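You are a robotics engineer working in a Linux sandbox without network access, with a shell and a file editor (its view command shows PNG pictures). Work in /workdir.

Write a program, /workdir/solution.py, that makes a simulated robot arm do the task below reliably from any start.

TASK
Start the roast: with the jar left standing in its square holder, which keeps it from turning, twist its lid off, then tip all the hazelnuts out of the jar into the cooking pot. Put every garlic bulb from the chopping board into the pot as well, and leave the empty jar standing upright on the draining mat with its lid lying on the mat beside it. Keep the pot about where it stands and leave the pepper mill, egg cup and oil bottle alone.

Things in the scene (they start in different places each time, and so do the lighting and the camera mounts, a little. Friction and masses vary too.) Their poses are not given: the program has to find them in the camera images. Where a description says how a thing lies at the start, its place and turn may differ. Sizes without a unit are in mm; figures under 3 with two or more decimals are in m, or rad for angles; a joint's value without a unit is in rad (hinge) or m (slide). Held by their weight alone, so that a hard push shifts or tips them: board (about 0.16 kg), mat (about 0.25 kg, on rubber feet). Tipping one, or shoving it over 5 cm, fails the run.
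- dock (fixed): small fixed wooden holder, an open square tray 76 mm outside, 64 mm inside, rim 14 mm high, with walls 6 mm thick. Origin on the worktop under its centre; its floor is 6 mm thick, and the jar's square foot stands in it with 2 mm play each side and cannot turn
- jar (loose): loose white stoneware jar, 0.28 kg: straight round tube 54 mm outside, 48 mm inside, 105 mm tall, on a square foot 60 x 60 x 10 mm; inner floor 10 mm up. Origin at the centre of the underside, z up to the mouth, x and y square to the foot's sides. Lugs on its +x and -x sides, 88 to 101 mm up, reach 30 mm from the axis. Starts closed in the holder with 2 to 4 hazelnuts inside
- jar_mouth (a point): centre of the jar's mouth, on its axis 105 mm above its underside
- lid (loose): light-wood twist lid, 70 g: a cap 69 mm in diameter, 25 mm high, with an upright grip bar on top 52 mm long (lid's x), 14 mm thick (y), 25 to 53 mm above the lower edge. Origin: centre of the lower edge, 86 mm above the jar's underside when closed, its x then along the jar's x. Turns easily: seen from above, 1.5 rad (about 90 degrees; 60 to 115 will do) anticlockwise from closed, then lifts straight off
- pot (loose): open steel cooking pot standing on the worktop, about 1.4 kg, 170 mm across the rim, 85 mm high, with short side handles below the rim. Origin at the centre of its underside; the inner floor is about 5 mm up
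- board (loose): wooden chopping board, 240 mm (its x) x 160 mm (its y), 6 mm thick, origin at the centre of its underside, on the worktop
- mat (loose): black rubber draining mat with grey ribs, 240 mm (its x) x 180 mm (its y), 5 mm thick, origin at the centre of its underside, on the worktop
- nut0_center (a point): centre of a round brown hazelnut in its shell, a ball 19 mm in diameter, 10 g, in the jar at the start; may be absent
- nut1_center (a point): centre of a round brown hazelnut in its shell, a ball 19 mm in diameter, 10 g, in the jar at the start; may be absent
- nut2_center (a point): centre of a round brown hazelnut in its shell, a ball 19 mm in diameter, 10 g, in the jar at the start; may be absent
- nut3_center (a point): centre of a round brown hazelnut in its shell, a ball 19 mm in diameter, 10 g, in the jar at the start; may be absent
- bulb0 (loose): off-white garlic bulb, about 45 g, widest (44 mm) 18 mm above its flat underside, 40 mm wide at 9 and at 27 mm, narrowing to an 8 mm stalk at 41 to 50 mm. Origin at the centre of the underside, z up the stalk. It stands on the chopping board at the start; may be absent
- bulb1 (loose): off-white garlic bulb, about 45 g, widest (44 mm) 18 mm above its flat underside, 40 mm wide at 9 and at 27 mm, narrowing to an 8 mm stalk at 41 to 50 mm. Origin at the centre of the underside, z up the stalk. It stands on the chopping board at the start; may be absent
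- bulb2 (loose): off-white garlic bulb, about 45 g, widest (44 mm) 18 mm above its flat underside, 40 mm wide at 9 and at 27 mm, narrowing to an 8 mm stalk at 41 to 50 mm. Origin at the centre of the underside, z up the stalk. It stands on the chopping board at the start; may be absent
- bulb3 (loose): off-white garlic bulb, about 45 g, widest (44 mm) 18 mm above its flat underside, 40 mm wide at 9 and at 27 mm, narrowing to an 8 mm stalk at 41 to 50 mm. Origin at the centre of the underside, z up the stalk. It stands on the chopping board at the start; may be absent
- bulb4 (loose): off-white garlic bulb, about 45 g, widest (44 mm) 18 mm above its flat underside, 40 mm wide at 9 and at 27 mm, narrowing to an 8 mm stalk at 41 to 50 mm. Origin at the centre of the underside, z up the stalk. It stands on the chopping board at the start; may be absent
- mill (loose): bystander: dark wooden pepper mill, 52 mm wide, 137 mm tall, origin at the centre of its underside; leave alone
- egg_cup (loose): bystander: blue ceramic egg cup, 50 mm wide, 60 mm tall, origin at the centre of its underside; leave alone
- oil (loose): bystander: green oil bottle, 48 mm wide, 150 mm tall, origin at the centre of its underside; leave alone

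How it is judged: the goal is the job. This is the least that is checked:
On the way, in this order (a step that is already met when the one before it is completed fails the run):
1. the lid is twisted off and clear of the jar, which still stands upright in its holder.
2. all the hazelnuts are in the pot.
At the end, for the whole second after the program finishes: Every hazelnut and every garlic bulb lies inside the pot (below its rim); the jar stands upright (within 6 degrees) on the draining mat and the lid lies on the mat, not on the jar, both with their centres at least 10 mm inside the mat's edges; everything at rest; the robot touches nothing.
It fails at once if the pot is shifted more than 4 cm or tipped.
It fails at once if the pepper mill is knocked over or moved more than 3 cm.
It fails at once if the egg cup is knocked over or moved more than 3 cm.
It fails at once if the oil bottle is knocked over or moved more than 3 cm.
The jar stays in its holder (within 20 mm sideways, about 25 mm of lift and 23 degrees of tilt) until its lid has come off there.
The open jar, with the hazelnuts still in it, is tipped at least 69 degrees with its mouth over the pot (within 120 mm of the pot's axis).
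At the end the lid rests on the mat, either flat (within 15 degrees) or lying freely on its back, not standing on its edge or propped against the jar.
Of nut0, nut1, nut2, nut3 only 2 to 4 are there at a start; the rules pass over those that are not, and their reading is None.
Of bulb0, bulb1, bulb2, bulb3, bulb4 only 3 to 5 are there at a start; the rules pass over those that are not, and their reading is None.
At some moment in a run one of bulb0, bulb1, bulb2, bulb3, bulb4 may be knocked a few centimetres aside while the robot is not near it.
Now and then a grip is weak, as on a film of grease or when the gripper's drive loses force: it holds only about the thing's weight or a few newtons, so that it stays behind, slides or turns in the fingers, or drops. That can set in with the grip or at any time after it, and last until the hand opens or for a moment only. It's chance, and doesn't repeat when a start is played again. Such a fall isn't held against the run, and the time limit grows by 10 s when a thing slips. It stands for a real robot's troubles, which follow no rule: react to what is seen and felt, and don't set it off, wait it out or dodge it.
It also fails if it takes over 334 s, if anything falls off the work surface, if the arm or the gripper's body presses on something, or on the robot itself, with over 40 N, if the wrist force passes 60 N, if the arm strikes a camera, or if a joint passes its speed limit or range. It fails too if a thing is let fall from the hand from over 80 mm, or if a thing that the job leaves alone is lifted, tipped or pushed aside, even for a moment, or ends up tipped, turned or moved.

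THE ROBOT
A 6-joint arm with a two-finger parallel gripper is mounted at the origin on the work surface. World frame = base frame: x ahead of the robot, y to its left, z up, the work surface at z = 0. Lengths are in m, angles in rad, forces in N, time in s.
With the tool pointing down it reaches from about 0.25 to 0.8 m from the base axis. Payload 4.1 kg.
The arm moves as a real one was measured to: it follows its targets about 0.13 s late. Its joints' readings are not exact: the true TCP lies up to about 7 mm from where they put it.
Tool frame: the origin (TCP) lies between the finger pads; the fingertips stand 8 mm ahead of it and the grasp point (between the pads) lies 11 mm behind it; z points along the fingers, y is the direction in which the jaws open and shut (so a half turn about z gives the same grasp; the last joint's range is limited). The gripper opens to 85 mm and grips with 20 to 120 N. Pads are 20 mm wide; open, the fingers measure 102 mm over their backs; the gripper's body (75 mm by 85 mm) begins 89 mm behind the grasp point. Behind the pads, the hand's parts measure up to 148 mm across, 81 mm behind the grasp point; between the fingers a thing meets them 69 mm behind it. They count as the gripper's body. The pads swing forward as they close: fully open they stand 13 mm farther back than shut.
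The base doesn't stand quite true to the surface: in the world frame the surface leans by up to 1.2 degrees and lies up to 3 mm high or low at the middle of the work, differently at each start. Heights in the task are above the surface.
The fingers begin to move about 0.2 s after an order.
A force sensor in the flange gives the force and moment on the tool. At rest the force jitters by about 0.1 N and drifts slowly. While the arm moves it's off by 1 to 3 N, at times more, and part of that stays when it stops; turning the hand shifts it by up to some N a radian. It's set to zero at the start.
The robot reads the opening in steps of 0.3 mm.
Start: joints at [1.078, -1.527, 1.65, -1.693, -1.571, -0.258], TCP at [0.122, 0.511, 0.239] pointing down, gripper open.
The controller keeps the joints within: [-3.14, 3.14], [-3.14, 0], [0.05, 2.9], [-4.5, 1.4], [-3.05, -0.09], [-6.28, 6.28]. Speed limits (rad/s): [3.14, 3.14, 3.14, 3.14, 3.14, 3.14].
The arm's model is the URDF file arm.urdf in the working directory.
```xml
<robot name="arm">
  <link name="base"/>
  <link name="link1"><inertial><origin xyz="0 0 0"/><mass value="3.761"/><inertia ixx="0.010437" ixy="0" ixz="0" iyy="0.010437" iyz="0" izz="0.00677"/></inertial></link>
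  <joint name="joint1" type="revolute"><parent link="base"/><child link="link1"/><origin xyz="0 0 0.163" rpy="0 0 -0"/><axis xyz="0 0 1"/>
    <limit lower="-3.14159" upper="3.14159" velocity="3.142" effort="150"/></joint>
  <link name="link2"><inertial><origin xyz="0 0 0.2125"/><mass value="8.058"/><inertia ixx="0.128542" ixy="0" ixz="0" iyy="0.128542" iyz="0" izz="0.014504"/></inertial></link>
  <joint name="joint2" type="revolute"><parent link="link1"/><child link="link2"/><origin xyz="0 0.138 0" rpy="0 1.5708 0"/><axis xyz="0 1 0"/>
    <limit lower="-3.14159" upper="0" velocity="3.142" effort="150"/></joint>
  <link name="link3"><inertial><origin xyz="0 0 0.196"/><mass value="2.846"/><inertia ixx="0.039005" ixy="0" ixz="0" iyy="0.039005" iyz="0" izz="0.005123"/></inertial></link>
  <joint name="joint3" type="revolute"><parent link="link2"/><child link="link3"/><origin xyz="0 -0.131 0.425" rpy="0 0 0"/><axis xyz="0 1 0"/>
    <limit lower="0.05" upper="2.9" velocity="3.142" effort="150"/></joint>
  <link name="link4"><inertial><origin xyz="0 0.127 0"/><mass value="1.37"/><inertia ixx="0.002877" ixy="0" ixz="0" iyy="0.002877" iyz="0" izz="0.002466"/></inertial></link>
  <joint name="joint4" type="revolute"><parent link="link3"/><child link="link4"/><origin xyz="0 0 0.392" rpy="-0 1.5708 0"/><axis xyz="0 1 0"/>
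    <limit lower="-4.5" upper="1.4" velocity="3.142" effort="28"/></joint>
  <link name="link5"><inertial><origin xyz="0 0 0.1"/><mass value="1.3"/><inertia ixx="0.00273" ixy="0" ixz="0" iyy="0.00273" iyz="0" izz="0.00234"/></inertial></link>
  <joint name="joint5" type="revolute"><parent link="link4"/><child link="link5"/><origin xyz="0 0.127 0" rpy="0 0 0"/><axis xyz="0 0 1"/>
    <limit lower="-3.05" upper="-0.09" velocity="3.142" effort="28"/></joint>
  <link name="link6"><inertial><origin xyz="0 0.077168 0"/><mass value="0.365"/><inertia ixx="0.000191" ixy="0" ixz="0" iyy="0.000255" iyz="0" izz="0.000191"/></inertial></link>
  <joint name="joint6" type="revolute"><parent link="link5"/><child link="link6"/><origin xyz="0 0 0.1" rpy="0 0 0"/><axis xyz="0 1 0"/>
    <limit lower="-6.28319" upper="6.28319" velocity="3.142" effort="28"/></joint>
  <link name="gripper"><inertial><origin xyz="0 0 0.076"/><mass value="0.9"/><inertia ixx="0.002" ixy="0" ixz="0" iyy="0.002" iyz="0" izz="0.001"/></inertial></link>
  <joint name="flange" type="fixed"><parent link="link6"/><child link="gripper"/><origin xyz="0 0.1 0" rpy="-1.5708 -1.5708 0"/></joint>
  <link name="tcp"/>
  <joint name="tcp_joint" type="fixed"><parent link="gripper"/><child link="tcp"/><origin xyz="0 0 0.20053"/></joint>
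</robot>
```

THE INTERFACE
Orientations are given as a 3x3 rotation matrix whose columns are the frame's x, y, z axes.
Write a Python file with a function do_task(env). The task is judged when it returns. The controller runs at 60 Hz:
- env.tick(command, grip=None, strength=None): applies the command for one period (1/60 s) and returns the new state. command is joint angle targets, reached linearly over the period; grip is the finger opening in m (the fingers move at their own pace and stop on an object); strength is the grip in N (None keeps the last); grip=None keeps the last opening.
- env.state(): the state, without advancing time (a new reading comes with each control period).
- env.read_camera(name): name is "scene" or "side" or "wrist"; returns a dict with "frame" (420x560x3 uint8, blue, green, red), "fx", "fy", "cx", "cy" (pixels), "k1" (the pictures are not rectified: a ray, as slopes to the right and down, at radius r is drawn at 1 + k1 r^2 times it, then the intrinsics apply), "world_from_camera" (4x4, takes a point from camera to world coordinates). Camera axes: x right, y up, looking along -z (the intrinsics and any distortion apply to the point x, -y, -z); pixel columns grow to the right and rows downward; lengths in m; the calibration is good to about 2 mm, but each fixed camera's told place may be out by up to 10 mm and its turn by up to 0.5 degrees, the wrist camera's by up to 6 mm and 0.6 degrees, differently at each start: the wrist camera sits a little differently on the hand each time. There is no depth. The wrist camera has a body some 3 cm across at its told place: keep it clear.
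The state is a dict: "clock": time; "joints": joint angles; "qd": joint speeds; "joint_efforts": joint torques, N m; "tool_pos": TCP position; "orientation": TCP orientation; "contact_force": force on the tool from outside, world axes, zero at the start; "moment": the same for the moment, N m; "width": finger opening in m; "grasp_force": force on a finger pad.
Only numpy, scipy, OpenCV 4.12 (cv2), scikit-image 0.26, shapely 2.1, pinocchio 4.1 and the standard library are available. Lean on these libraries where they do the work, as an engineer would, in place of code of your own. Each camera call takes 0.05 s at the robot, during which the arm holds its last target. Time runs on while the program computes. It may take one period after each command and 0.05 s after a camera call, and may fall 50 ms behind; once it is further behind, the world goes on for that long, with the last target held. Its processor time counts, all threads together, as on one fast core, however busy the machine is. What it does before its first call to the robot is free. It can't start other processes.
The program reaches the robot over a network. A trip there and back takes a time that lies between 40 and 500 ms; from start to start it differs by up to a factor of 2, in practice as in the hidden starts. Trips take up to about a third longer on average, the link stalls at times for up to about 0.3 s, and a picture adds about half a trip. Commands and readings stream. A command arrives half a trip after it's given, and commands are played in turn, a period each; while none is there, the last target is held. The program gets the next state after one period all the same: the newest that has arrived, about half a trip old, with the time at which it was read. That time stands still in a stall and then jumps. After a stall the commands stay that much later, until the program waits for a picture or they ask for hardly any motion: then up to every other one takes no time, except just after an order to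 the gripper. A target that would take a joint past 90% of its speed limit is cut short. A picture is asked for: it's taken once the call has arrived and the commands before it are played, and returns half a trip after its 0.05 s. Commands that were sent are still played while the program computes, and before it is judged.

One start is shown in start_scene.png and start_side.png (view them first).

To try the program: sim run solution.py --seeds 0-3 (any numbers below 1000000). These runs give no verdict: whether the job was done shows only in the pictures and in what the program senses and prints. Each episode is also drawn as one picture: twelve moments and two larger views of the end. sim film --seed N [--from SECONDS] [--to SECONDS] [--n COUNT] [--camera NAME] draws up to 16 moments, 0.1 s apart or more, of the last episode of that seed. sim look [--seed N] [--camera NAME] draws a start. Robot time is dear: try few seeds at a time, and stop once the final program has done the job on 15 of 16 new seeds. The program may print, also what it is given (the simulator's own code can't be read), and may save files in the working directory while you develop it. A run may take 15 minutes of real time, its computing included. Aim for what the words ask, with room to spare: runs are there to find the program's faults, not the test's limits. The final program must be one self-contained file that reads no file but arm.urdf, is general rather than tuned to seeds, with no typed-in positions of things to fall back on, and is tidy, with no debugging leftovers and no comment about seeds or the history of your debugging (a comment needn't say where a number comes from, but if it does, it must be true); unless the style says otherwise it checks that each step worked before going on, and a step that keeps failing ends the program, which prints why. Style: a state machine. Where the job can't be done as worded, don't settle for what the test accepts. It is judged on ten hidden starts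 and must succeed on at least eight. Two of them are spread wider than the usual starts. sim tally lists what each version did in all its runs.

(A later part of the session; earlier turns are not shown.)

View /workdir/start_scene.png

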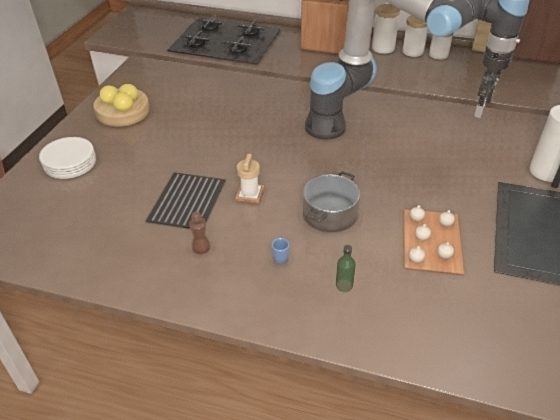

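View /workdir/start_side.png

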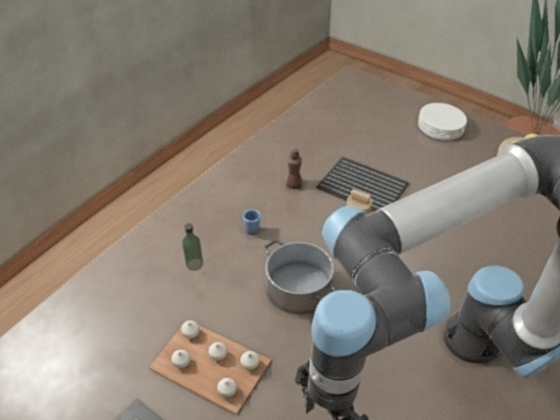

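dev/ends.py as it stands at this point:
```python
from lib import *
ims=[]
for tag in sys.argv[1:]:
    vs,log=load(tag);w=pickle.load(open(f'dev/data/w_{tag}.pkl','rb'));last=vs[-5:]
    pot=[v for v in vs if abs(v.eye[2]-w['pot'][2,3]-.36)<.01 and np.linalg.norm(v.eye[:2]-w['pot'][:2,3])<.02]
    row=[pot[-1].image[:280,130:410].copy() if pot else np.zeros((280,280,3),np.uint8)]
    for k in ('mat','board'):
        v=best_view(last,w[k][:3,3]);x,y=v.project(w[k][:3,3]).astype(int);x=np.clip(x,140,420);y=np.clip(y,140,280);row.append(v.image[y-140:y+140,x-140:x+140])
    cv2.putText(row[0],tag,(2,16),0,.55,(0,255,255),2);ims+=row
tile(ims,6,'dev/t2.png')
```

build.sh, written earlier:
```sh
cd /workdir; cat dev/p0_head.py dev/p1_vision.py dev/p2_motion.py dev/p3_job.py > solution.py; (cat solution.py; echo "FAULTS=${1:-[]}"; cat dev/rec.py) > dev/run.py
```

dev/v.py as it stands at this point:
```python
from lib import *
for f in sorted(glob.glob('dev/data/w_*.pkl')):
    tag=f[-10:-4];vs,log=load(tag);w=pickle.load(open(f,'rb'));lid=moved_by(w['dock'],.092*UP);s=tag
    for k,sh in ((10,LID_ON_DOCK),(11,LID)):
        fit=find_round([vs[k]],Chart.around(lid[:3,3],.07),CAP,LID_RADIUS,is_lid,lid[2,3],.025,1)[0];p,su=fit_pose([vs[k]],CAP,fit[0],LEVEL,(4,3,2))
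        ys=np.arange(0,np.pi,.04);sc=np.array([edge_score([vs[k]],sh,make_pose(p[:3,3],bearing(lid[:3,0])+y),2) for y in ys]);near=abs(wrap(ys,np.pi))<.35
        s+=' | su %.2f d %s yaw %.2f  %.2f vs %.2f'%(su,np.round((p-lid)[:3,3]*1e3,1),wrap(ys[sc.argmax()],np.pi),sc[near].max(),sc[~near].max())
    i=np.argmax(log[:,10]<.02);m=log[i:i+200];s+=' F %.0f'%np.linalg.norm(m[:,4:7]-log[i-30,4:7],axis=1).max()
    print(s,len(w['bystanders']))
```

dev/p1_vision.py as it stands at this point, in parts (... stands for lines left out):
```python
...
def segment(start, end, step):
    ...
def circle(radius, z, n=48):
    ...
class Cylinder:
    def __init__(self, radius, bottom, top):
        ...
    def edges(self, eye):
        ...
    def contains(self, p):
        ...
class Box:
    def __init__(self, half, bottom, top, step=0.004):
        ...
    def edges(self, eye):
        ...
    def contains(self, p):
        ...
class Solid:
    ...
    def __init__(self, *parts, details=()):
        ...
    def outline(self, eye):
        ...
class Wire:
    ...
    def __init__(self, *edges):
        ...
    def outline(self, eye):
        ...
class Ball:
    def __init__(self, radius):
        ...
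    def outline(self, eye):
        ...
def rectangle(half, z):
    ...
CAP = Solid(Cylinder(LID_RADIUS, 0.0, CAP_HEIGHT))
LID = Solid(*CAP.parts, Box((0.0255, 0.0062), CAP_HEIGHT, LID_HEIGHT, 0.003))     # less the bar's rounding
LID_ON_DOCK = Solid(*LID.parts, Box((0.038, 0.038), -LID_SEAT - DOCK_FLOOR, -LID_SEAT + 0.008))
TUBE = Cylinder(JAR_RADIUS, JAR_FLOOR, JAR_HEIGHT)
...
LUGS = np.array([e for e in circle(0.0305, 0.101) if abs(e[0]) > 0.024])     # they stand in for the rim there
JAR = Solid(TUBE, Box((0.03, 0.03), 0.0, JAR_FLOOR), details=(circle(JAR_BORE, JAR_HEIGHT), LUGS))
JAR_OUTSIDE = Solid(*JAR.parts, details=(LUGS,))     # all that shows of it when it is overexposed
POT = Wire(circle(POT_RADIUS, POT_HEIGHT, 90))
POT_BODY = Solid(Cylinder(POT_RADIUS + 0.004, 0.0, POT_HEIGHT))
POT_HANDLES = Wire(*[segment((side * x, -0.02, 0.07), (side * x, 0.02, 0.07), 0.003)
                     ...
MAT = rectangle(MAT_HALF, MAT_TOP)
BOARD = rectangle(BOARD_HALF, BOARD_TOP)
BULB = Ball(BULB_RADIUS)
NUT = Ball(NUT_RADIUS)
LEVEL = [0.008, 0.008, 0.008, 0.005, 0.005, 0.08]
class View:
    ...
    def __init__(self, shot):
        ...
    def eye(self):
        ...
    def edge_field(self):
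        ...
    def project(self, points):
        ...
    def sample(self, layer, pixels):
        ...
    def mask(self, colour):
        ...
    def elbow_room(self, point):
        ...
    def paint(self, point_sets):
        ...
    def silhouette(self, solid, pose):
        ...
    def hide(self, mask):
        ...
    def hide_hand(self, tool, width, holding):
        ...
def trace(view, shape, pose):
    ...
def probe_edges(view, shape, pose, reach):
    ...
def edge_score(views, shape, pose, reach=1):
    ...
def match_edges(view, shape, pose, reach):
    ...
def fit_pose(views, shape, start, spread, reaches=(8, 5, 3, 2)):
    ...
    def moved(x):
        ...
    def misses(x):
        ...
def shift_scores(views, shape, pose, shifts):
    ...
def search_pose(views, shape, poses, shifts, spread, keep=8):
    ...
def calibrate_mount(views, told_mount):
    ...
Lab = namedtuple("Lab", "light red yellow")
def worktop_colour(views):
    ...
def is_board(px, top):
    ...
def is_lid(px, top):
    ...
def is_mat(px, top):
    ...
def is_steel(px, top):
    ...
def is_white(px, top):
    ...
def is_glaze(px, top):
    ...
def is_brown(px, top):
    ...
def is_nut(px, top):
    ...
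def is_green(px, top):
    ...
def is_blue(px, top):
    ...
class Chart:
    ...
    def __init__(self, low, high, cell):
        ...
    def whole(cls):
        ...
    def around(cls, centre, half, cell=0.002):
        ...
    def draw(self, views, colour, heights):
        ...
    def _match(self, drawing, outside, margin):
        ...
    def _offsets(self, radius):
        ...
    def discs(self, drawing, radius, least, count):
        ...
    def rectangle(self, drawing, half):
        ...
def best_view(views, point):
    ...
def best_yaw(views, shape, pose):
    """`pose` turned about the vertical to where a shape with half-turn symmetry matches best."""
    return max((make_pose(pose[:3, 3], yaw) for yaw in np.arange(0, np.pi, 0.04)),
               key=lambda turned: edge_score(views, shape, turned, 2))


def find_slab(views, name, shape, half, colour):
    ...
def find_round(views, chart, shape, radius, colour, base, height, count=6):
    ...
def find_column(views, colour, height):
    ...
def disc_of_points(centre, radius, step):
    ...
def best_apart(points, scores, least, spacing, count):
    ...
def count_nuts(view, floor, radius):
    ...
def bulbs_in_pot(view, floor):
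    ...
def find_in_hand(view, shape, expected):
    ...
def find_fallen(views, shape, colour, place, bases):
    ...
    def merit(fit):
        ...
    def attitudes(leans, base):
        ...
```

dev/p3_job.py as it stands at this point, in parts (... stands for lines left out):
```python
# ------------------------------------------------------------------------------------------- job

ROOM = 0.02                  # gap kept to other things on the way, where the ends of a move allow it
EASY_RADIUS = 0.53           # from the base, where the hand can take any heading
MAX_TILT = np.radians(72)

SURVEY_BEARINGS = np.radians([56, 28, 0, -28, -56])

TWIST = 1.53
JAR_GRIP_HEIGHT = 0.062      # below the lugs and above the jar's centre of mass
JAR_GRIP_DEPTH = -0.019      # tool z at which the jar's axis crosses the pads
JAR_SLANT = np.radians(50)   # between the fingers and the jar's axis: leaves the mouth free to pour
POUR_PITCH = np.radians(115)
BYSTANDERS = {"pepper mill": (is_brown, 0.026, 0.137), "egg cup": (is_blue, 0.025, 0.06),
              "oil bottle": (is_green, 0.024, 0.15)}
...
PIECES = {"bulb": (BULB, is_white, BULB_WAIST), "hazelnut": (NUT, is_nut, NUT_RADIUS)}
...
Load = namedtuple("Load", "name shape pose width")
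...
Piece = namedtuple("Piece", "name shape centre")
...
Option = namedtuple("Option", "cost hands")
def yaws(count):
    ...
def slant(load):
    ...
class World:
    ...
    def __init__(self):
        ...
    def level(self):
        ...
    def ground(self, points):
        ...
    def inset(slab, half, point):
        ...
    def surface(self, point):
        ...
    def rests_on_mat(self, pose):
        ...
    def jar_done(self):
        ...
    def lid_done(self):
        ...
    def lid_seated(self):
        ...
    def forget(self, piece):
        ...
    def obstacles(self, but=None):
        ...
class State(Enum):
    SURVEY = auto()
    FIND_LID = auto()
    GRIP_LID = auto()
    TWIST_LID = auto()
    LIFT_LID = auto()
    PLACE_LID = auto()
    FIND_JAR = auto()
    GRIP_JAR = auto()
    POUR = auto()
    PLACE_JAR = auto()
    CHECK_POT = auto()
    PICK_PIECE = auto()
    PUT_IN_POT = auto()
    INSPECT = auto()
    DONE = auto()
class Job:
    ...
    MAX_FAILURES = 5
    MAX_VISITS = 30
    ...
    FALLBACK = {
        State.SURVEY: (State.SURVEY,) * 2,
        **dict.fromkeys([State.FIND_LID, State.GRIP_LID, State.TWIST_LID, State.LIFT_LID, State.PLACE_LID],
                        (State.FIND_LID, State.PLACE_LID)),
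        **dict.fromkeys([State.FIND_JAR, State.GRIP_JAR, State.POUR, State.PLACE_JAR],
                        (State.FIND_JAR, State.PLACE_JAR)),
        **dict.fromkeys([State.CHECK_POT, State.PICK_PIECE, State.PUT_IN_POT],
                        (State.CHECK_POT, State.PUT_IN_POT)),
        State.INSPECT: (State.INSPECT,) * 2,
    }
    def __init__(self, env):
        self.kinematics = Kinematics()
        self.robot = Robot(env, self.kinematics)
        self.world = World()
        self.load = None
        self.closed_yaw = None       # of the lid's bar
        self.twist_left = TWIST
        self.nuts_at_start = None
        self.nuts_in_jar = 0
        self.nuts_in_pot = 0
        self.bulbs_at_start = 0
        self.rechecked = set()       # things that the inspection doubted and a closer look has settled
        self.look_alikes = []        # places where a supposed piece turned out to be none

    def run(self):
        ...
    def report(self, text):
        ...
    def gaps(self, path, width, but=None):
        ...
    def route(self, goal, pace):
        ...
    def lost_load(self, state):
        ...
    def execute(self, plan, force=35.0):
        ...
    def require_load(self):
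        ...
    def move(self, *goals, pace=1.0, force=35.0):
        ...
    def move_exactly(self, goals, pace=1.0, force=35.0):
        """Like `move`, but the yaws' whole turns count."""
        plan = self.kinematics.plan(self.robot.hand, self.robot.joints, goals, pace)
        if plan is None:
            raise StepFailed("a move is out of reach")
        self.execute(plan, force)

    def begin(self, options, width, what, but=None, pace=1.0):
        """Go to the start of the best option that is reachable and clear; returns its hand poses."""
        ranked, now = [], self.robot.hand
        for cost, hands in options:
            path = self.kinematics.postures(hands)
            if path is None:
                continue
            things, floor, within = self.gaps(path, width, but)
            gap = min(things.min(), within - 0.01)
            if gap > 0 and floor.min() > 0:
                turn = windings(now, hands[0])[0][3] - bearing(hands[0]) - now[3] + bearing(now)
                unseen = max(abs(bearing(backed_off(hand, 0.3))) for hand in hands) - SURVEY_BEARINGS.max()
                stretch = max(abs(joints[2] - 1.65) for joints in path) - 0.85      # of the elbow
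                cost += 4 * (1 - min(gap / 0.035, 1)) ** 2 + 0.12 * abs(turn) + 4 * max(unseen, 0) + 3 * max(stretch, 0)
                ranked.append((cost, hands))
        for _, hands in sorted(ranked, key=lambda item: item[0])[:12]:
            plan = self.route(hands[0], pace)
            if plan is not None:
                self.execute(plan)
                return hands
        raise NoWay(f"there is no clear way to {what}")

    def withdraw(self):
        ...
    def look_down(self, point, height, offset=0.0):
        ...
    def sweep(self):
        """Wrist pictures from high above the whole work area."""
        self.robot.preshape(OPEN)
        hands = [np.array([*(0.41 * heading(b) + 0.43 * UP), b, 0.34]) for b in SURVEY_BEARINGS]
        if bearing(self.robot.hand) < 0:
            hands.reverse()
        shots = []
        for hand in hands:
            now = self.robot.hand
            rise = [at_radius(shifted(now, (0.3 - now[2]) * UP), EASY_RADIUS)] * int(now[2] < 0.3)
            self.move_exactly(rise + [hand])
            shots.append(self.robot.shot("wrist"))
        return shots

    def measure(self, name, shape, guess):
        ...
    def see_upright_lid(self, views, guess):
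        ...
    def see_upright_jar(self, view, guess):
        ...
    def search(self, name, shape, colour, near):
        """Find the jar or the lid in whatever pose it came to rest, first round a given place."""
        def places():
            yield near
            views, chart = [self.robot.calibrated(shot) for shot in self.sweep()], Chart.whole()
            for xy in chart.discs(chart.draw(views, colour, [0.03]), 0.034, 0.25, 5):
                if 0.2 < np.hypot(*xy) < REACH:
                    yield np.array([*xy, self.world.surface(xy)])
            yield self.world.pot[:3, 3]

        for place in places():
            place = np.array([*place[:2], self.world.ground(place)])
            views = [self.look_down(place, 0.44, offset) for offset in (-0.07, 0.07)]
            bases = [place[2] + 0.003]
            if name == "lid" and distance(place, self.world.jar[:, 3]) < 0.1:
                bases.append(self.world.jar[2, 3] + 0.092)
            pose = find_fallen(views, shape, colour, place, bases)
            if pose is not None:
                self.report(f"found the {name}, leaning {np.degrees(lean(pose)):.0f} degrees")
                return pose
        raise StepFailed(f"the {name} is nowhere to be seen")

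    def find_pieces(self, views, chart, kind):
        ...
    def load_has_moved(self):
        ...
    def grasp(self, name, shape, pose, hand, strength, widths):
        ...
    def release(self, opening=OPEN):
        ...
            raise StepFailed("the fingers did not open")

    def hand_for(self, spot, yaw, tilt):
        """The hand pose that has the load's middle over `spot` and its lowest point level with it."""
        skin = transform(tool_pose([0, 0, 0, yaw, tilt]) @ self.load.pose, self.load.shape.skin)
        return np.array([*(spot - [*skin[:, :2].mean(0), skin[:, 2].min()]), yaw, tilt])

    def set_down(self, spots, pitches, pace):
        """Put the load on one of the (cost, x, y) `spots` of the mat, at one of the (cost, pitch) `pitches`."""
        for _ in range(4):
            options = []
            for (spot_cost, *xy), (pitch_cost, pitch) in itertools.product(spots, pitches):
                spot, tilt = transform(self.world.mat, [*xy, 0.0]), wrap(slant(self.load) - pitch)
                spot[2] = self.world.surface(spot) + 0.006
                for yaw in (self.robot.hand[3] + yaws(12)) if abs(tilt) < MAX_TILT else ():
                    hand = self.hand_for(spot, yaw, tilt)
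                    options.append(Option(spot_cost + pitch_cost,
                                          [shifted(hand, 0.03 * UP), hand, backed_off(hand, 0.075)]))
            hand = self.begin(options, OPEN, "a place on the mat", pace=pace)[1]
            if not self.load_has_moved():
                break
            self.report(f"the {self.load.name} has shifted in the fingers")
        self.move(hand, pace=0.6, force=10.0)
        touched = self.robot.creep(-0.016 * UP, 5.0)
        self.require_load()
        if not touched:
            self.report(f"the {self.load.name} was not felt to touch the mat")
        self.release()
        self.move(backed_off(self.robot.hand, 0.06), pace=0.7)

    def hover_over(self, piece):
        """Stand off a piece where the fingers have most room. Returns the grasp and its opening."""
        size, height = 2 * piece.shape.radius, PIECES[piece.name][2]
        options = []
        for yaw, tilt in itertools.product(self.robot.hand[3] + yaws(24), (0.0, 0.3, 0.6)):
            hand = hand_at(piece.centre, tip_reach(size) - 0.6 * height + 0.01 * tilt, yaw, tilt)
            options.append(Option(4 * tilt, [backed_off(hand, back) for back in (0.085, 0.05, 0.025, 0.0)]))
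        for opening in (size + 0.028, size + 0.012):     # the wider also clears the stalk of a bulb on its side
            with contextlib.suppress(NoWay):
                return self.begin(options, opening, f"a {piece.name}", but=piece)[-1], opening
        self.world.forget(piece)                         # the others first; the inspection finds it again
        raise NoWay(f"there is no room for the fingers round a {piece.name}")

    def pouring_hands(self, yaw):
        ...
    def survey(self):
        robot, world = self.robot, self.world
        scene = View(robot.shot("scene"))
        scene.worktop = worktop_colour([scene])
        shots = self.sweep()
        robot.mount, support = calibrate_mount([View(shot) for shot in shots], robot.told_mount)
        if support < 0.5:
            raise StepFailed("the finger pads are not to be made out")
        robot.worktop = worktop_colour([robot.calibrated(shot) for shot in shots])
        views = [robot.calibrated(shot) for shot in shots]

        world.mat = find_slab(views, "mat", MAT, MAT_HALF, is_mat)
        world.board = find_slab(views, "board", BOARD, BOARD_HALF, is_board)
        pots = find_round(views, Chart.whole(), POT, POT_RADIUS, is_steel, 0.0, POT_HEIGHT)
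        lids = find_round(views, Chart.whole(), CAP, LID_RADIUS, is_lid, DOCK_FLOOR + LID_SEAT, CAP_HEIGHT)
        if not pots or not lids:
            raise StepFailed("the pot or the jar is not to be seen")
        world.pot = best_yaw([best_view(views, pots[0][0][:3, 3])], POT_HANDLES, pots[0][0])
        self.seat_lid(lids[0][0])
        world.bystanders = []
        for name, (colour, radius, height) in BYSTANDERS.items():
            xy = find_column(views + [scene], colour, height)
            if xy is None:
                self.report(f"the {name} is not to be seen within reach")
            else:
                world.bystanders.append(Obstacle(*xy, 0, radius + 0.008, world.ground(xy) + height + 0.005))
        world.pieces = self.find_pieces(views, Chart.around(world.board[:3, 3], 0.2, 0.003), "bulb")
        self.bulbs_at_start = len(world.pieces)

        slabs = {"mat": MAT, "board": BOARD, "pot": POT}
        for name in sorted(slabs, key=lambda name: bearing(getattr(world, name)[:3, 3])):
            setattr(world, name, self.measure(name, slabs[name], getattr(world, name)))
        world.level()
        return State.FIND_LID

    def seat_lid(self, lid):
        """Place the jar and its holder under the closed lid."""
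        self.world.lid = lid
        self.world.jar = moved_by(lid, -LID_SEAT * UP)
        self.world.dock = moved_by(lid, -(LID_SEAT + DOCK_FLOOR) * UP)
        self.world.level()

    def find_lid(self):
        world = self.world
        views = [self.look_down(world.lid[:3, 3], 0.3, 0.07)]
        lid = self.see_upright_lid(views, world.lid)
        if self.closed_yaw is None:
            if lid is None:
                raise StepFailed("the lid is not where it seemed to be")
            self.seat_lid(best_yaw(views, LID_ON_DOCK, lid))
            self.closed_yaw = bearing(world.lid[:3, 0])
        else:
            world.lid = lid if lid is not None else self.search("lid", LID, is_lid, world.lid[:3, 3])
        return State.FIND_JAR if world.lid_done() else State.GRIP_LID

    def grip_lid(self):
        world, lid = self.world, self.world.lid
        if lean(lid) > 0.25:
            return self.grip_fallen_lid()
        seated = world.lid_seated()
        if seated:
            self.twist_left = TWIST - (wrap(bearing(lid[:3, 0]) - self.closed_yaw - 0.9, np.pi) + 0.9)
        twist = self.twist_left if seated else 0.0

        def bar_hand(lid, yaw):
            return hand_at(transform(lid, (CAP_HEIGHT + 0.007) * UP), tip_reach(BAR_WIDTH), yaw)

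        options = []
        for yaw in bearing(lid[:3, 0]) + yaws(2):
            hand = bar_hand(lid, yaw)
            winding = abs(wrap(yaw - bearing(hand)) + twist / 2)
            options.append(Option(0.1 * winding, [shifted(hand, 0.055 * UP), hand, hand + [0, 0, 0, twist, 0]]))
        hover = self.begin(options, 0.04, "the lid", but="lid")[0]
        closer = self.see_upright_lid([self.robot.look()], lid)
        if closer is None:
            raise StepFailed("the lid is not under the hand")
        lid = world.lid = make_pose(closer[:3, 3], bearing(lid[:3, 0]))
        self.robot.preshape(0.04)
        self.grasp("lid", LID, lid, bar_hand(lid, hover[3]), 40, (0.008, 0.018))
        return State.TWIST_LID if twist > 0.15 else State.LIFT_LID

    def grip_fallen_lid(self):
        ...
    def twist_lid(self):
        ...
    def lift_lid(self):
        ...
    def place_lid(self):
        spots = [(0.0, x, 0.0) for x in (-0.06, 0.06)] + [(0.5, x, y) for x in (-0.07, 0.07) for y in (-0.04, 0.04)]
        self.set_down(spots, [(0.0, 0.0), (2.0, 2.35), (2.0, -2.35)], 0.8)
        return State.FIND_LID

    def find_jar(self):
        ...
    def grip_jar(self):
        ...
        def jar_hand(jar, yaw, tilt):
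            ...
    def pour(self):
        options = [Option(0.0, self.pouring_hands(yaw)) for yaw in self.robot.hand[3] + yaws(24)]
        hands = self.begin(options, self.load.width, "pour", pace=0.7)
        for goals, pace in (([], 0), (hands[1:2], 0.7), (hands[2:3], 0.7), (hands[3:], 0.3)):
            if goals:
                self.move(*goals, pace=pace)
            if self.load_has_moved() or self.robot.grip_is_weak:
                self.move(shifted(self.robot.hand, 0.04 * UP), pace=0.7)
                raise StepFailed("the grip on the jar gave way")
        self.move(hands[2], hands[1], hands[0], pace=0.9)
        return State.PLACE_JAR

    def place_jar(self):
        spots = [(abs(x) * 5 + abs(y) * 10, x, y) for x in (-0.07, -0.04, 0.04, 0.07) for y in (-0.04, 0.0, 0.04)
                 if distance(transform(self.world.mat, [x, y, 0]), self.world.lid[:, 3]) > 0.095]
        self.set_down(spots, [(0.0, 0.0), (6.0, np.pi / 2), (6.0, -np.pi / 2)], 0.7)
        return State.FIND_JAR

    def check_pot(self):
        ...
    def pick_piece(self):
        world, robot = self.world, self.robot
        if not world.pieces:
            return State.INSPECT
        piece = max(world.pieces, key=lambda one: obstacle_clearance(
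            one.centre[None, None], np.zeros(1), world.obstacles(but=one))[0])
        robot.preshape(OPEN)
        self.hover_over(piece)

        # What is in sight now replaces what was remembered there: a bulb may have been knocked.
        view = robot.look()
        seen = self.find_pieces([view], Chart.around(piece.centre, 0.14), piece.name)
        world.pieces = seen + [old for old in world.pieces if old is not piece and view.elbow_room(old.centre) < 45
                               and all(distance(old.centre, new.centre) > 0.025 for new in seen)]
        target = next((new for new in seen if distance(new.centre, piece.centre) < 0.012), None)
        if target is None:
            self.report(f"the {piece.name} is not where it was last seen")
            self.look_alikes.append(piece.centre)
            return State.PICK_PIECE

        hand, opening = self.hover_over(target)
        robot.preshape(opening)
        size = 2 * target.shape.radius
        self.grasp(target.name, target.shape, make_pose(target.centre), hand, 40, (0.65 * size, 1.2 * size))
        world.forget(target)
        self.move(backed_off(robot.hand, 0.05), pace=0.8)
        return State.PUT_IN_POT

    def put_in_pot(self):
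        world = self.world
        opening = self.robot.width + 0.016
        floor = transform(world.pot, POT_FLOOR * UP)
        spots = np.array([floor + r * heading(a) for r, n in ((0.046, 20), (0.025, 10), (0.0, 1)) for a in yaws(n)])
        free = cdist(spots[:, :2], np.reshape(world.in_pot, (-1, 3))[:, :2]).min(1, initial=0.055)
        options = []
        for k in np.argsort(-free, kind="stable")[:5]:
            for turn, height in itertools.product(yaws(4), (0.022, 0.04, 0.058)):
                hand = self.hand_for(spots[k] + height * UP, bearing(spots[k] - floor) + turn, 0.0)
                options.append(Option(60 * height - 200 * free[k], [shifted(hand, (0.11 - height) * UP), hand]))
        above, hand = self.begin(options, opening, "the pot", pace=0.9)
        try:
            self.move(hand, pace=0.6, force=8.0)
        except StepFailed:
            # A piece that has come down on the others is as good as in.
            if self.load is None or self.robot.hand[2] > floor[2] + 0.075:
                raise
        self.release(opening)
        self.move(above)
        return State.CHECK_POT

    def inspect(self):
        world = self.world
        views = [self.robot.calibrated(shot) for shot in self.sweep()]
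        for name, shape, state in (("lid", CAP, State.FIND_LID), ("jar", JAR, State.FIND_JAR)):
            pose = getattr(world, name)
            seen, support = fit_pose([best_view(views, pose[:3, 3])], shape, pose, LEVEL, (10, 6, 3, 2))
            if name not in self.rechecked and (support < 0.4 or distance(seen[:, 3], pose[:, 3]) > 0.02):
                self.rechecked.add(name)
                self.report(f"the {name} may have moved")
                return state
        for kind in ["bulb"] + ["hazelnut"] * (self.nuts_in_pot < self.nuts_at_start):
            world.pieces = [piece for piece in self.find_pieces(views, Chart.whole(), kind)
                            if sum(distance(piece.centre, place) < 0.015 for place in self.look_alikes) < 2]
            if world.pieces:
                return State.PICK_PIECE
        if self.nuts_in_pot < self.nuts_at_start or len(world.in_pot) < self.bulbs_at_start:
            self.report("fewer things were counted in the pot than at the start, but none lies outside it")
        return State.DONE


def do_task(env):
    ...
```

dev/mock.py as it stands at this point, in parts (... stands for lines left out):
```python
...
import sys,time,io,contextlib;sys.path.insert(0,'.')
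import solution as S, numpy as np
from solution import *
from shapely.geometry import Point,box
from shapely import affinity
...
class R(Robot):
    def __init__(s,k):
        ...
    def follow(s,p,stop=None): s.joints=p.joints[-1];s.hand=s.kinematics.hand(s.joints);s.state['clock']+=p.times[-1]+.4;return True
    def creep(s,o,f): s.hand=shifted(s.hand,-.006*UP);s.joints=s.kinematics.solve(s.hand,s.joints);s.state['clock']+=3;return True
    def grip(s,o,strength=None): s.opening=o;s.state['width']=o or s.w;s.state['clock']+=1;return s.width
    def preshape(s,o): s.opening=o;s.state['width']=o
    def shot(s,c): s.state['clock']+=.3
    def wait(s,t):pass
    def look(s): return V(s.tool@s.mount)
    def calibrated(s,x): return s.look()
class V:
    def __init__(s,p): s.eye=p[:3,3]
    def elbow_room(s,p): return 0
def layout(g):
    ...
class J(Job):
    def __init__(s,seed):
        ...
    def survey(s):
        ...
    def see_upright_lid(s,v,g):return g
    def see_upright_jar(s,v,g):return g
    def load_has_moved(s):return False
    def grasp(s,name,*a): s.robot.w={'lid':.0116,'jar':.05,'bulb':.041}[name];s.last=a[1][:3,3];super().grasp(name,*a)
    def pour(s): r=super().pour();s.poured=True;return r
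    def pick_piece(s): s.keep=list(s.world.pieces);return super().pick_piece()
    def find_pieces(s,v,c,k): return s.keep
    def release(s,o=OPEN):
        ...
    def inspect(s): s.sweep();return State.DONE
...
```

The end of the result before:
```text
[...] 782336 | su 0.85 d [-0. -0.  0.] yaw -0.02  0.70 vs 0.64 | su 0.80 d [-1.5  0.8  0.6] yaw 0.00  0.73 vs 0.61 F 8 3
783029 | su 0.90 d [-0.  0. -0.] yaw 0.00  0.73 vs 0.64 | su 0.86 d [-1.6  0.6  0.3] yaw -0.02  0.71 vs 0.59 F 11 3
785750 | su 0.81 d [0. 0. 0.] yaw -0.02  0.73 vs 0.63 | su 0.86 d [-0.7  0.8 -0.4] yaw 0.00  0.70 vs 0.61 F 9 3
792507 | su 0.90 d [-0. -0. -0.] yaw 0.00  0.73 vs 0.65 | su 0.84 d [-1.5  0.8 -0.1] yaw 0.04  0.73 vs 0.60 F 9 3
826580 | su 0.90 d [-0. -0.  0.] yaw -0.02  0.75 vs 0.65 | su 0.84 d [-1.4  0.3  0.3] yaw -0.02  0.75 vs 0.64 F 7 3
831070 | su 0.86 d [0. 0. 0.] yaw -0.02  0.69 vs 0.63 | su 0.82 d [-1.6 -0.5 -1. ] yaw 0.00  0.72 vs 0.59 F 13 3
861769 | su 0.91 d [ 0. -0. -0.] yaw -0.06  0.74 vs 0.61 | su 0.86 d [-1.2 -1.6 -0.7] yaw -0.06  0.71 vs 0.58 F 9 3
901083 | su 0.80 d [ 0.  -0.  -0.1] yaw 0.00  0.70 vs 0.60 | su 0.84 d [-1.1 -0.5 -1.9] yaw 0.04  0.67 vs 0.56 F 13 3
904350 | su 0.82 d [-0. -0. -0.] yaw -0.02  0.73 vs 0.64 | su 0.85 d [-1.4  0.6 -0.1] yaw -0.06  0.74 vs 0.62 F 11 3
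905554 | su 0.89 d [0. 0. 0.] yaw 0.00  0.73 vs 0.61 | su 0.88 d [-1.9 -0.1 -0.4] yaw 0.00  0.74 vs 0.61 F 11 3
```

```bash
cd /workdir; sed -i 's/edge_score(\[vs\[k\]\],sh,make_pose(p\[:3,3\],bearing(lid\[:3,0\])+y),2)/shift_scores([vs[k]],sh,make_pose(p[:3,3],bearing(lid[:3,0])+y),np.zeros((1,3)))[0]/' dev/v.py; python dev/v.py | cut -c1-140
```

```text
681227 | su 0.84 d [-0. -0.  0.] yaw -0.02  0.58 vs 0.37 | su 0.79 d [-1.8 -0.3 -2.1] yaw 0.04  0.62 vs 0.37 F 11 3
694460 | su 0.89 d [-0.  0. -0.] yaw 0.00  0.64 vs 0.44 | su 0.84 d [-1.8 -0.8 -0.6] yaw 0.08  0.60 vs 0.40 F 11 3
701500 | su 0.84 d [0. 0. 0.] yaw 0.04  0.61 vs 0.42 | su 0.78 d [-1.9  0.3 -1. ] yaw -0.02  0.61 vs 0.42 F 9 3
705182 | su 0.85 d [-0. -0. -0.] yaw -0.02  0.60 vs 0.45 | su 0.72 d [-1.4  0.6 -0.4] yaw 0.00  0.64 vs 0.37 F 13 3
728034 | su 0.74 d [-0.  -0.1 -0.3] yaw 0.00  0.66 vs 0.43 | su 0.78 d [-1.  -0.5 -0.3] yaw 0.08  0.60 vs 0.41 F 9 3
760712 | su 0.90 d [-0.  0. -0.] yaw -0.10  0.58 vs 0.38 | su 0.86 d [-0.9 -0.1 -0.8] yaw -0.02  0.54 vs 0.36 F 12 3
765386 | su 0.89 d [-0. -0.  0.] yaw 0.00  0.61 vs 0.40 | su 0.82 d [-1.5  0.4 -0.6] yaw 0.04  0.63 vs 0.37 F 13 3
778866 | su 0.85 d [0. 0. 0.] yaw 0.00  0.64 vs 0.40 | su 0.82 d [-1.6  0.3 -0.7] yaw 0.00  0.65 vs 0.38 F 13 3
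782336 | su 0.85 d [-0. -0.  0.] yaw 0.00  0.58 vs 0.42 | su 0.80 d [-1.5  0.8  0.6] yaw -0.02  0.60 vs 0.40 F 8 3
783029 | su 0.90 d [-0.  0. -0.] yaw 0.00  0.64 vs 0.45 | su 0.86 d [-1.6  0.6  0.3] yaw -0.06  0.64 vs 0.41 F 11 3
785750 | su 0.81 d [0. 0. 0.] yaw 0.00  0.64 vs 0.46 | su 0.86 d [-0.7  0.8 -0.4] yaw -0.02  0.60 vs 0.35 F 9 3
792507 | su 0.90 d [-0. -0. -0.] yaw 0.00  0.61 vs 0.39 | su 0.84 d [-1.5  0.8 -0.1] yaw 0.08  0.66 vs 0.35 F 9 3
826580 | su 0.90 d [-0. -0.  0.] yaw 0.00  0.65 vs 0.48 | su 0.84 d [-1.4  0.3  0.3] yaw -0.02  0.65 vs 0.40 F 7 3
831070 | su 0.86 d [0. 0. 0.] yaw -0.06  0.62 vs 0.45 | su 0.82 d [-1.6 -0.5 -1. ] yaw 0.00  0.63 vs 0.42 F 13 3
861769 | su 0.91 d [ 0. -0. -0.] yaw -0.06  0.66 vs 0.40 | su 0.86 d [-1.2 -1.6 -0.7] yaw -0.06  0.63 vs 0.40 F 9 3
901083 | su 0.80 d [ 0.  -0.  -0.1] yaw -0.02  0.57 vs 0.40 | su 0.84 d [-1.1 -0.5 -1.9] yaw 0.04  0.63 vs 0.41 F 13 3
904350 | su 0.82 d [-0. -0. -0.] yaw 0.00  0.66 vs 0.43 | su 0.85 d [-1.4  0.6 -0.1] yaw -0.02  0.65 vs 0.40 F 11 3
905554 | su 0.89 d [0. 0. 0.] yaw 0.00  0.60 vs 0.41 | su 0.88 d [-1.9 -0.1 -0.4] yaw 0.00  0.62 vs 0.38 F 11 3
```

```bash
cd /workdir; python - <<'E'
s=open('dev/p1_vision.py').read()
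s=s.replace("""    return max((make_pose(pose[:3, 3], yaw) for yaw in np.arange(0, np.pi, 0.04)),
               key=lambda turned: edge_score(views, shape, turned, 2))
""","""    def score(turned):
        return 2 * edge_score(views, shape, turned, 2) + shift_scores(views, shape, turned, np.zeros((1, 3)))[0]

    return max((make_pose(pose[:3, 3], yaw) for yaw in np.arange(0, np.pi, 0.04)), key=score)
""")
open('dev/p1_vision.py','w').write(s)
s=open('dev/p3_job.py').read()
s=s.replace("""        hands = [np.array([*(0.41 * heading(b) + 0.43 * UP), b, 0.34]) for b in SURVEY_BEARINGS]
        if bearing(self.robot.hand) < 0:
            hands.reverse()
""","""        bearings = SURVEY_BEARINGS * np.copysign(1, bearing(self.robot.hand))
        hands = [np.array([*(0.41 * heading(b) + 0.43 * UP), b, 0.34]) for b in bearings]
        if self.thorough:
            hands += [np.array([*(0.35 * heading(b) + 0.4 * UP), b, 0.0]) for b in bearings[::-1]]
""")
s=s.replace("        self.bulbs_at_start = 0\n","        self.bulbs_at_start = 0\n        self.thorough = False        # whether sweeps also cover the strip near the robot's base\n")
s=s.replace("""        shots = self.sweep()
        robot.mount,""","""        shots = self.sweep()
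        self.thorough = True         # for the next try, should this one fail
        robot.mount,""")
s=s.replace("""        world.level()
        return State.FIND_LID
""","""        world.level()
        self.thorough = False
        return State.FIND_LID
""")
s=s.replace("""            self.report("fewer things were counted in the pot than at the start, but none lies outside it")
""","""            if not self.thorough:
                self.thorough = True
                return State.INSPECT
            self.report("fewer things were counted in the pot than at the start, but none is seen outside it")
""")
s=s.replace("""        raise StepFailed(f"the {name} is nowhere to be seen")""","""        self.thorough = True
        raise StepFailed(f"the {name} is nowhere to be seen")""")
a=s.index("        # What is in sight now replaces");b=s.index("        target = next(")
s=s[:a]+'''        world.forget(piece)
        seen = self.refresh_pieces(robot.look(), piece.centre, piece.name)
'''+s[b:]
s=s.replace("    def load_has_moved(",'''    def refresh_pieces(self, view, place, kind):
        """Replace what was remembered round a place by what is seen there now, and return that."""
        seen = self.find_pieces([view], Chart.around(place, 0.16), kind)
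        unseen = [old for old in self.world.pieces if distance(old.centre, place) > 0.13 or view.elbow_room(old.centre) < 45]
        self.world.pieces = seen + [old for old in unseen if all(distance(old.centre, new.centre) > 0.025 for new in seen)]
        return seen

    def load_has_moved(''')
s=s.replace("""            self.closed_yaw = bearing(world.lid[:3, 0])
        else:""","""        else:""")
s=s.replace("""        return State.FIND_JAR if world.lid_done() else State.GRIP_LID
""","""        if not world.lid_done():
            return State.GRIP_LID
        self.refresh_pieces(views[0], world.mat[:3, 3], "bulb")     # one may have rolled onto the mat
        return State.FIND_JAR
""")
s=s.replace("""        if seated:
            self.twist_left = TWIST - (wrap(bearing(lid[:3, 0]) - self.closed_yaw - 0.9, np.pi) + 0.9)
        twist = self.twist_left if seated else 0.0
""","""        closed_yaw = bearing(lid[:3, 0]) if self.closed_yaw is None else self.closed_yaw
        turned = wrap(bearing(lid[:3, 0]) - closed_yaw - 0.9, np.pi) + 0.9
        twist = self.twist_left = TWIST - turned if world.lid_seated() else 0.0
""").replace("        seated = world.lid_seated()\n","")
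s=s.replace("""        if closer is None:
            raise StepFailed("the lid is not under the hand")
""","""        if closer is None or abs(wrap(bearing(closer[:3, 0]) - hover[3], np.pi)) > 0.25:
            raise StepFailed("the lid's bar does not lie between the fingers")
        self.closed_yaw = closed_yaw
""")
s=s.replace("self.closed_yaw = None       # of the lid's bar","self.closed_yaw = None       # of the lid's bar; None until the lid is first touched")
s=s.replace("(2.0, -2.35)], 0.8)","(2.0, -2.35)])").replace("(6.0, -np.pi / 2)], 0.7)","(6.0, -np.pi / 2)])").replace("def set_down(self, spots, pitches, pace):","def set_down(self, spots, pitches):")
s=s.replace('"a place on the mat", pace=pace)','"a place on the mat")').replace('"pour", pace=0.7)','"pour")').replace('"the pot", pace=0.9)','"the pot")')
s=s.replace("def begin(self, options, width, what, but=None, pace=1.0):","def begin(self, options, width, what, but=None):").replace("plan = self.route(hands[0], pace)","plan = self.route(hands[0], CARRY_PACE if self.load else 1.0)")
s=s.replace("MAX_TILT =","CARRY_PACE = 0.65            # share of the usual speed, so that a thing that slips is not thrown\nMAX_TILT =",1)
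a=s.index("        spots = [(abs(x) * 5");b=s.index("        self.set_down(spots, [(0.0, 0.0), (6.0")
s=s[:a]+'''        spots = [(5 * abs(x) + 10 * abs(y), x, y) for x, y in grid((-0.075, -0.04, 0.04, 0.075), (-0.045, 0.0, 0.045))
                 if distance(transform(self.world.mat, [x, y, 0]), self.world.lid[:, 3]) > 0.085]
'''+s[b:]
open('dev/p3_job.py','w').write(s)
E
sh dev/build.sh "[['pour',1,8.0,'drop'],['twist_lid',1,1.0,'drop'],['place_lid',1,1.6,'drop']]"; OMP_NUM_THREADS=1 python dev/mock.py 0 20;  sim run dev/run.py --seeds 18,22,23 > dev/out.txt; grep -v -E "bulbs in the pot$|printed|drawn" dev/out.txt | cut -c1-420; python dev/ends.py $(grep -oP "tag \K\d+" dev/out.txt)
```

View /workdir/dev/t2.png

```text
seed 18: ran (182.72 s, 8.47 s of it while the program computed)
  peaks (forces smoothed over 0.04 s; joint_speed as a share of its limit): {'wrist_N': 10.8, 'joint_speed': 0.62}
       >> inject ['twist_lid', 1, 1.0, 'drop'] t=24.6 [ 0.4402 -0.441   0.1287]
       >> inject ['place_lid', 1, 1.6, 'drop'] t=29.4 [ 0.5863 -0.1164  0.1685]
    [ 30.5 s] PLACE_LID failed: the lid slipped out of the hand
    [ 36.1 s] 4 hazelnuts in the jar
       >> inject ['pour', 1, 8.0, 'drop'] t=51.3 [0.3864 0.35   0.1417]
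    [ 53.2 s] POUR failed: the jar slipped out of the hand
    [ 60.5 s] found the jar, leaning 93 degrees
    [ 82.6 s] found the jar, leaning 92 degrees
    [104.0 s] found the jar, leaning 1 degrees
    [104.0 s] 0 hazelnuts in the jar
    [181.3 s] done
    tag 792507 survey@0 find_lid@17 grip_lid@20 twist_lid@24 lift_lid@27 place_lid@28 find_lid@32 find_jar@34 grip_jar@36 pour@43 find_jar@55 grip_jar@60 place_jar@69 find_jar@77 grip_jar@83 place_jar@89 find_jar@98 check_pot@104 pick_piece@107 put_in_pot@115 check_pot@120 pick_piece@121 put_in_pot@127 check_pot@132 pick_piece@134 put_in_pot@139 check_pot@145 pick_piece@147 put_in_pot@152 check_pot@157 pick_piece@159
seed 22: stopped at 344.01 s: out of time (344.01 s, 37.2 s of it while the program computed)
  peaks (forces smoothed over 0.04 s; joint_speed as a share of its limit): {'wrist_N': 23.73, 'joint_speed': 0.63}
    Exception ignored in: <_io.BufferedWriter name='dev/data/r_760958.pkl'>
    Traceback (most recent call last):
      File "/workdir/dev/run.py", line 1738, in do_task
        pickle.dump((r.shots,np.array(r.log,np.float32)),open('dev/data/r_%s.pkl'%tag,'wb'))
    OSError: [Errno 27] File too large
    Traceback (most recent call last):
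      File "/workdir/dev/run.py", line 1734, in do_task
        try: _do(r)
             ~~~^^^
      File "/workdir/dev/run.py", line 1696, in do_task
        Job(env).run()
        ~~~~~~~~~~~~^^
      File "/workdir/dev/run.py", line 1112, in run
        following = getattr(self, state.name.lower())()
      File "/workdir/dev/run.py", line 1730, in g
        trail.append('%s@%.0f'%(name,self.robot.state['clock']));r.job=self;r.entry=r.n;return f(self)
                                                                                               ~^^^^^^
      File "/workdir/dev/run.py", line 1610, in place_jar
        self.set_down(spots, [(0.0, 0.0), (6.0, np.pi / 2), (6.0, -np.pi / 2)])
        ~~~~~~~~~~~~~^^^^^^^^^^^^^^^^^^^^^^^^^^^^^^^^^^^^^^^^^^^^^^^^^^^^^^^^^^
      File "/workdir/dev/run.py", line 1393, in set_down
        touched = self.robot.creep(-0.016 * UP, 5.0)
      File "/workdir/dev/run.py", line 888, in creep
        state = self.tick(start + (goal - start) * min(1.0, step / steps))
      File "/workdir/dev/run.py", line 842, in tick
        self.state = self.env.tick(self.joints, **gripper)
                     ~~~~~~~~~~~~~^^^^^^^^^^^^^^^^^^^^^^^^
      File "/workdir/dev/run.py", line 1720, in tick
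        st=env.tick(q,grip,strength);s.last=st
    Over: ended
    
    During handling of the above exception, another exception occurred:
    
    Traceback (most recent call last):
      File "/workdir/dev/run.py", line 1738, in do_task
        pickle.dump((r.shots,np.array(r.log,np.float32)),open('dev/data/r_%s.pkl'%tag,'wb'))
        ~~~~~~~~~~~^^^^^^^^^^^^^^^^^^^^^^^^^^^^^^^^^^^^^^^^^^^^^^^^^^^^^^^^^^^^^^^^^^^^^^^^^
    OSError: [Errno 27] File too large
       >> inject ['twist_lid', 1, 1.0, 'drop'] t=24.2 [ 0.5352 -0.1122  0.1305]
       >> inject ['place_lid', 1, 1.6, 'drop'] t=29.0 [0.5725 0.1938 0.1702]
    [ 30.5 s] PLACE_LID failed: the lid slipped out of the hand
    [ 36.5 s] 2 hazelnuts in the jar
       >> inject ['pour', 1, 8.0, 'drop'] t=50.5 [ 0.4154 -0.4562  0.1319]
    [ 52.3 s] POUR failed: the jar slipped out of the hand
    [ 60.5 s] found the jar, leaning 90 degrees
    [ 71.1 s] GRIP_JAR failed: the fingers hardly press on the jar
    [ 77.5 s] found the jar, leaning 89 degrees
    [101.6 s] found the jar, leaning 90 degrees
    [121.5 s] found the jar, leaning 90 degrees
    [141.7 s] found the jar, leaning 90 degrees
    [161.7 s] found the jar, leaning 90 degrees
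    [175.1 s] the jar has shifted in the fingers
    [182.7 s] the jar was not felt to touch the mat
    [189.0 s] found the jar, leaning 90 degrees
    [207.5 s] found the jar, leaning 90 degrees
    [226.4 s] found the jar, leaning 90 degrees
    [245.5 s] found the jar, leaning 90 degrees
    [264.5 s] found the jar, leaning 90 degrees
    [283.6 s] found the jar, leaning 90 degrees
    [302.4 s] found the jar, leaning 90 degrees
    [321.2 s] found the jar, leaning 90 degrees
    [327.5 s] GRIP_JAR failed: the fingers hardly press on the jar
    [333.9 s] found the jar, leaning 90 degrees
    tag 760958 survey@0 find_lid@17 grip_lid@19 twist_lid@23 lift_lid@26 place_lid@27 find_lid@32 find_jar@34 grip_jar@36 pour@42 find_jar@54 grip_jar@61 find_jar@73 grip_jar@78 place_jar@85 find_jar@96 grip_jar@102 place_jar@109 find_jar@116 grip_jar@122 place_jar@128 find_jar@136 grip_jar@142 place_jar@149 find_jar@156 grip_jar@162 place_jar@169 find_jar@184 grip_jar@189 place_jar@196 find_jar@203 grip_jar@208 plac
seed 23: ran (67.37 s, 4.53 s of it while the program computed)
  peaks (forces smoothed over 0.04 s; joint_speed as a share of its limit): {'wrist_N': 5.83, 'joint_speed': 0.5}
       >> inject ['twist_lid', 1, 1.0, 'drop'] t=26.1 [0.4324 0.2377 0.1306]
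       >> inject ['place_lid', 1, 1.6, 'drop'] t=31.0 [0.4741 0.0218 0.1703]
    [ 32.7 s] PLACE_LID failed: the lid slipped out of the hand
    [ 40.3 s] found the lid, leaning 0 degrees
    [ 44.0 s] GRIP_LID failed: the lid's bar does not lie between the fingers
    [ 51.1 s] GRIP_LID failed: the fingers hardly press on the lid
    [ 56.3 s] GRIP_LID failed: the lid's bar does not lie between the fingers
    [ 61.2 s] GRIP_LID failed: the lid's bar does not lie between the fingers
    [ 65.9 s] GRIP_LID failed: the lid's bar does not lie between the fingers
    [ 65.9 s] giving up: GRIP_LID keeps failing
    tag 966107 survey@0 find_lid@19 grip_lid@21 twist_lid@25 lift_lid@28 place_lid@29 find_lid@35 grip_lid@40 find_lid@45 grip_lid@47 find_lid@53 grip_lid@55 find_lid@58 grip_lid@59 find_lid@62 grip_lid@64
3 run
Traceback (most recent call last):
  File "/workdir/dev/mock.py", line 60, in <module>
    with contextlib.redirect_stdout(b): j.run()
                                        ~~~~~^^
  File "/workdir/solution.py", line 1112, in run
    following = getattr(self, state.name.lower())()
  File "/workdir/solution.py", line 1480, in find_lid
    self.refresh_pieces(views[0], world.mat[:3, 3], "bulb")     # one may have rolled onto the mat
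    ~~~~~~~~~~~~~~~~~~~^^^^^^^^^^^^^^^^^^^^^^^^^^^^^^^^^^^^
  File "/workdir/solution.py", line 1332, in refresh_pieces
    seen = self.find_pieces([view], Chart.around(place, 0.16), kind)
  File "/workdir/dev/mock.py", line 50, in find_pieces
    def find_pieces(s,v,c,k): return s.keep
                                     ^^^^^^
AttributeError: 'J' object has no attribute 'keep'. Did you mean: 'sweep'?
Traceback (most recent call last):
  File "/workdir/dev/ends.py", line 4, in <module>
    vs,log=load(tag);w=pickle.load(open(f'dev/data/w_{tag}.pkl','rb'));last=vs[-5:]
           ~~~~^^^^^
  File "/workdir/dev/lib.py", line 11, in load
    o,log=pickle.load(open(f'dev/data/r_{tag}.pkl','rb'))
          ~~~~~~~~~~~^^^^^^^^^^^^^^^^^^^^^^^^^^^^^^^^^^^^
_pickle.UnpicklingError: pickle data was truncated
```

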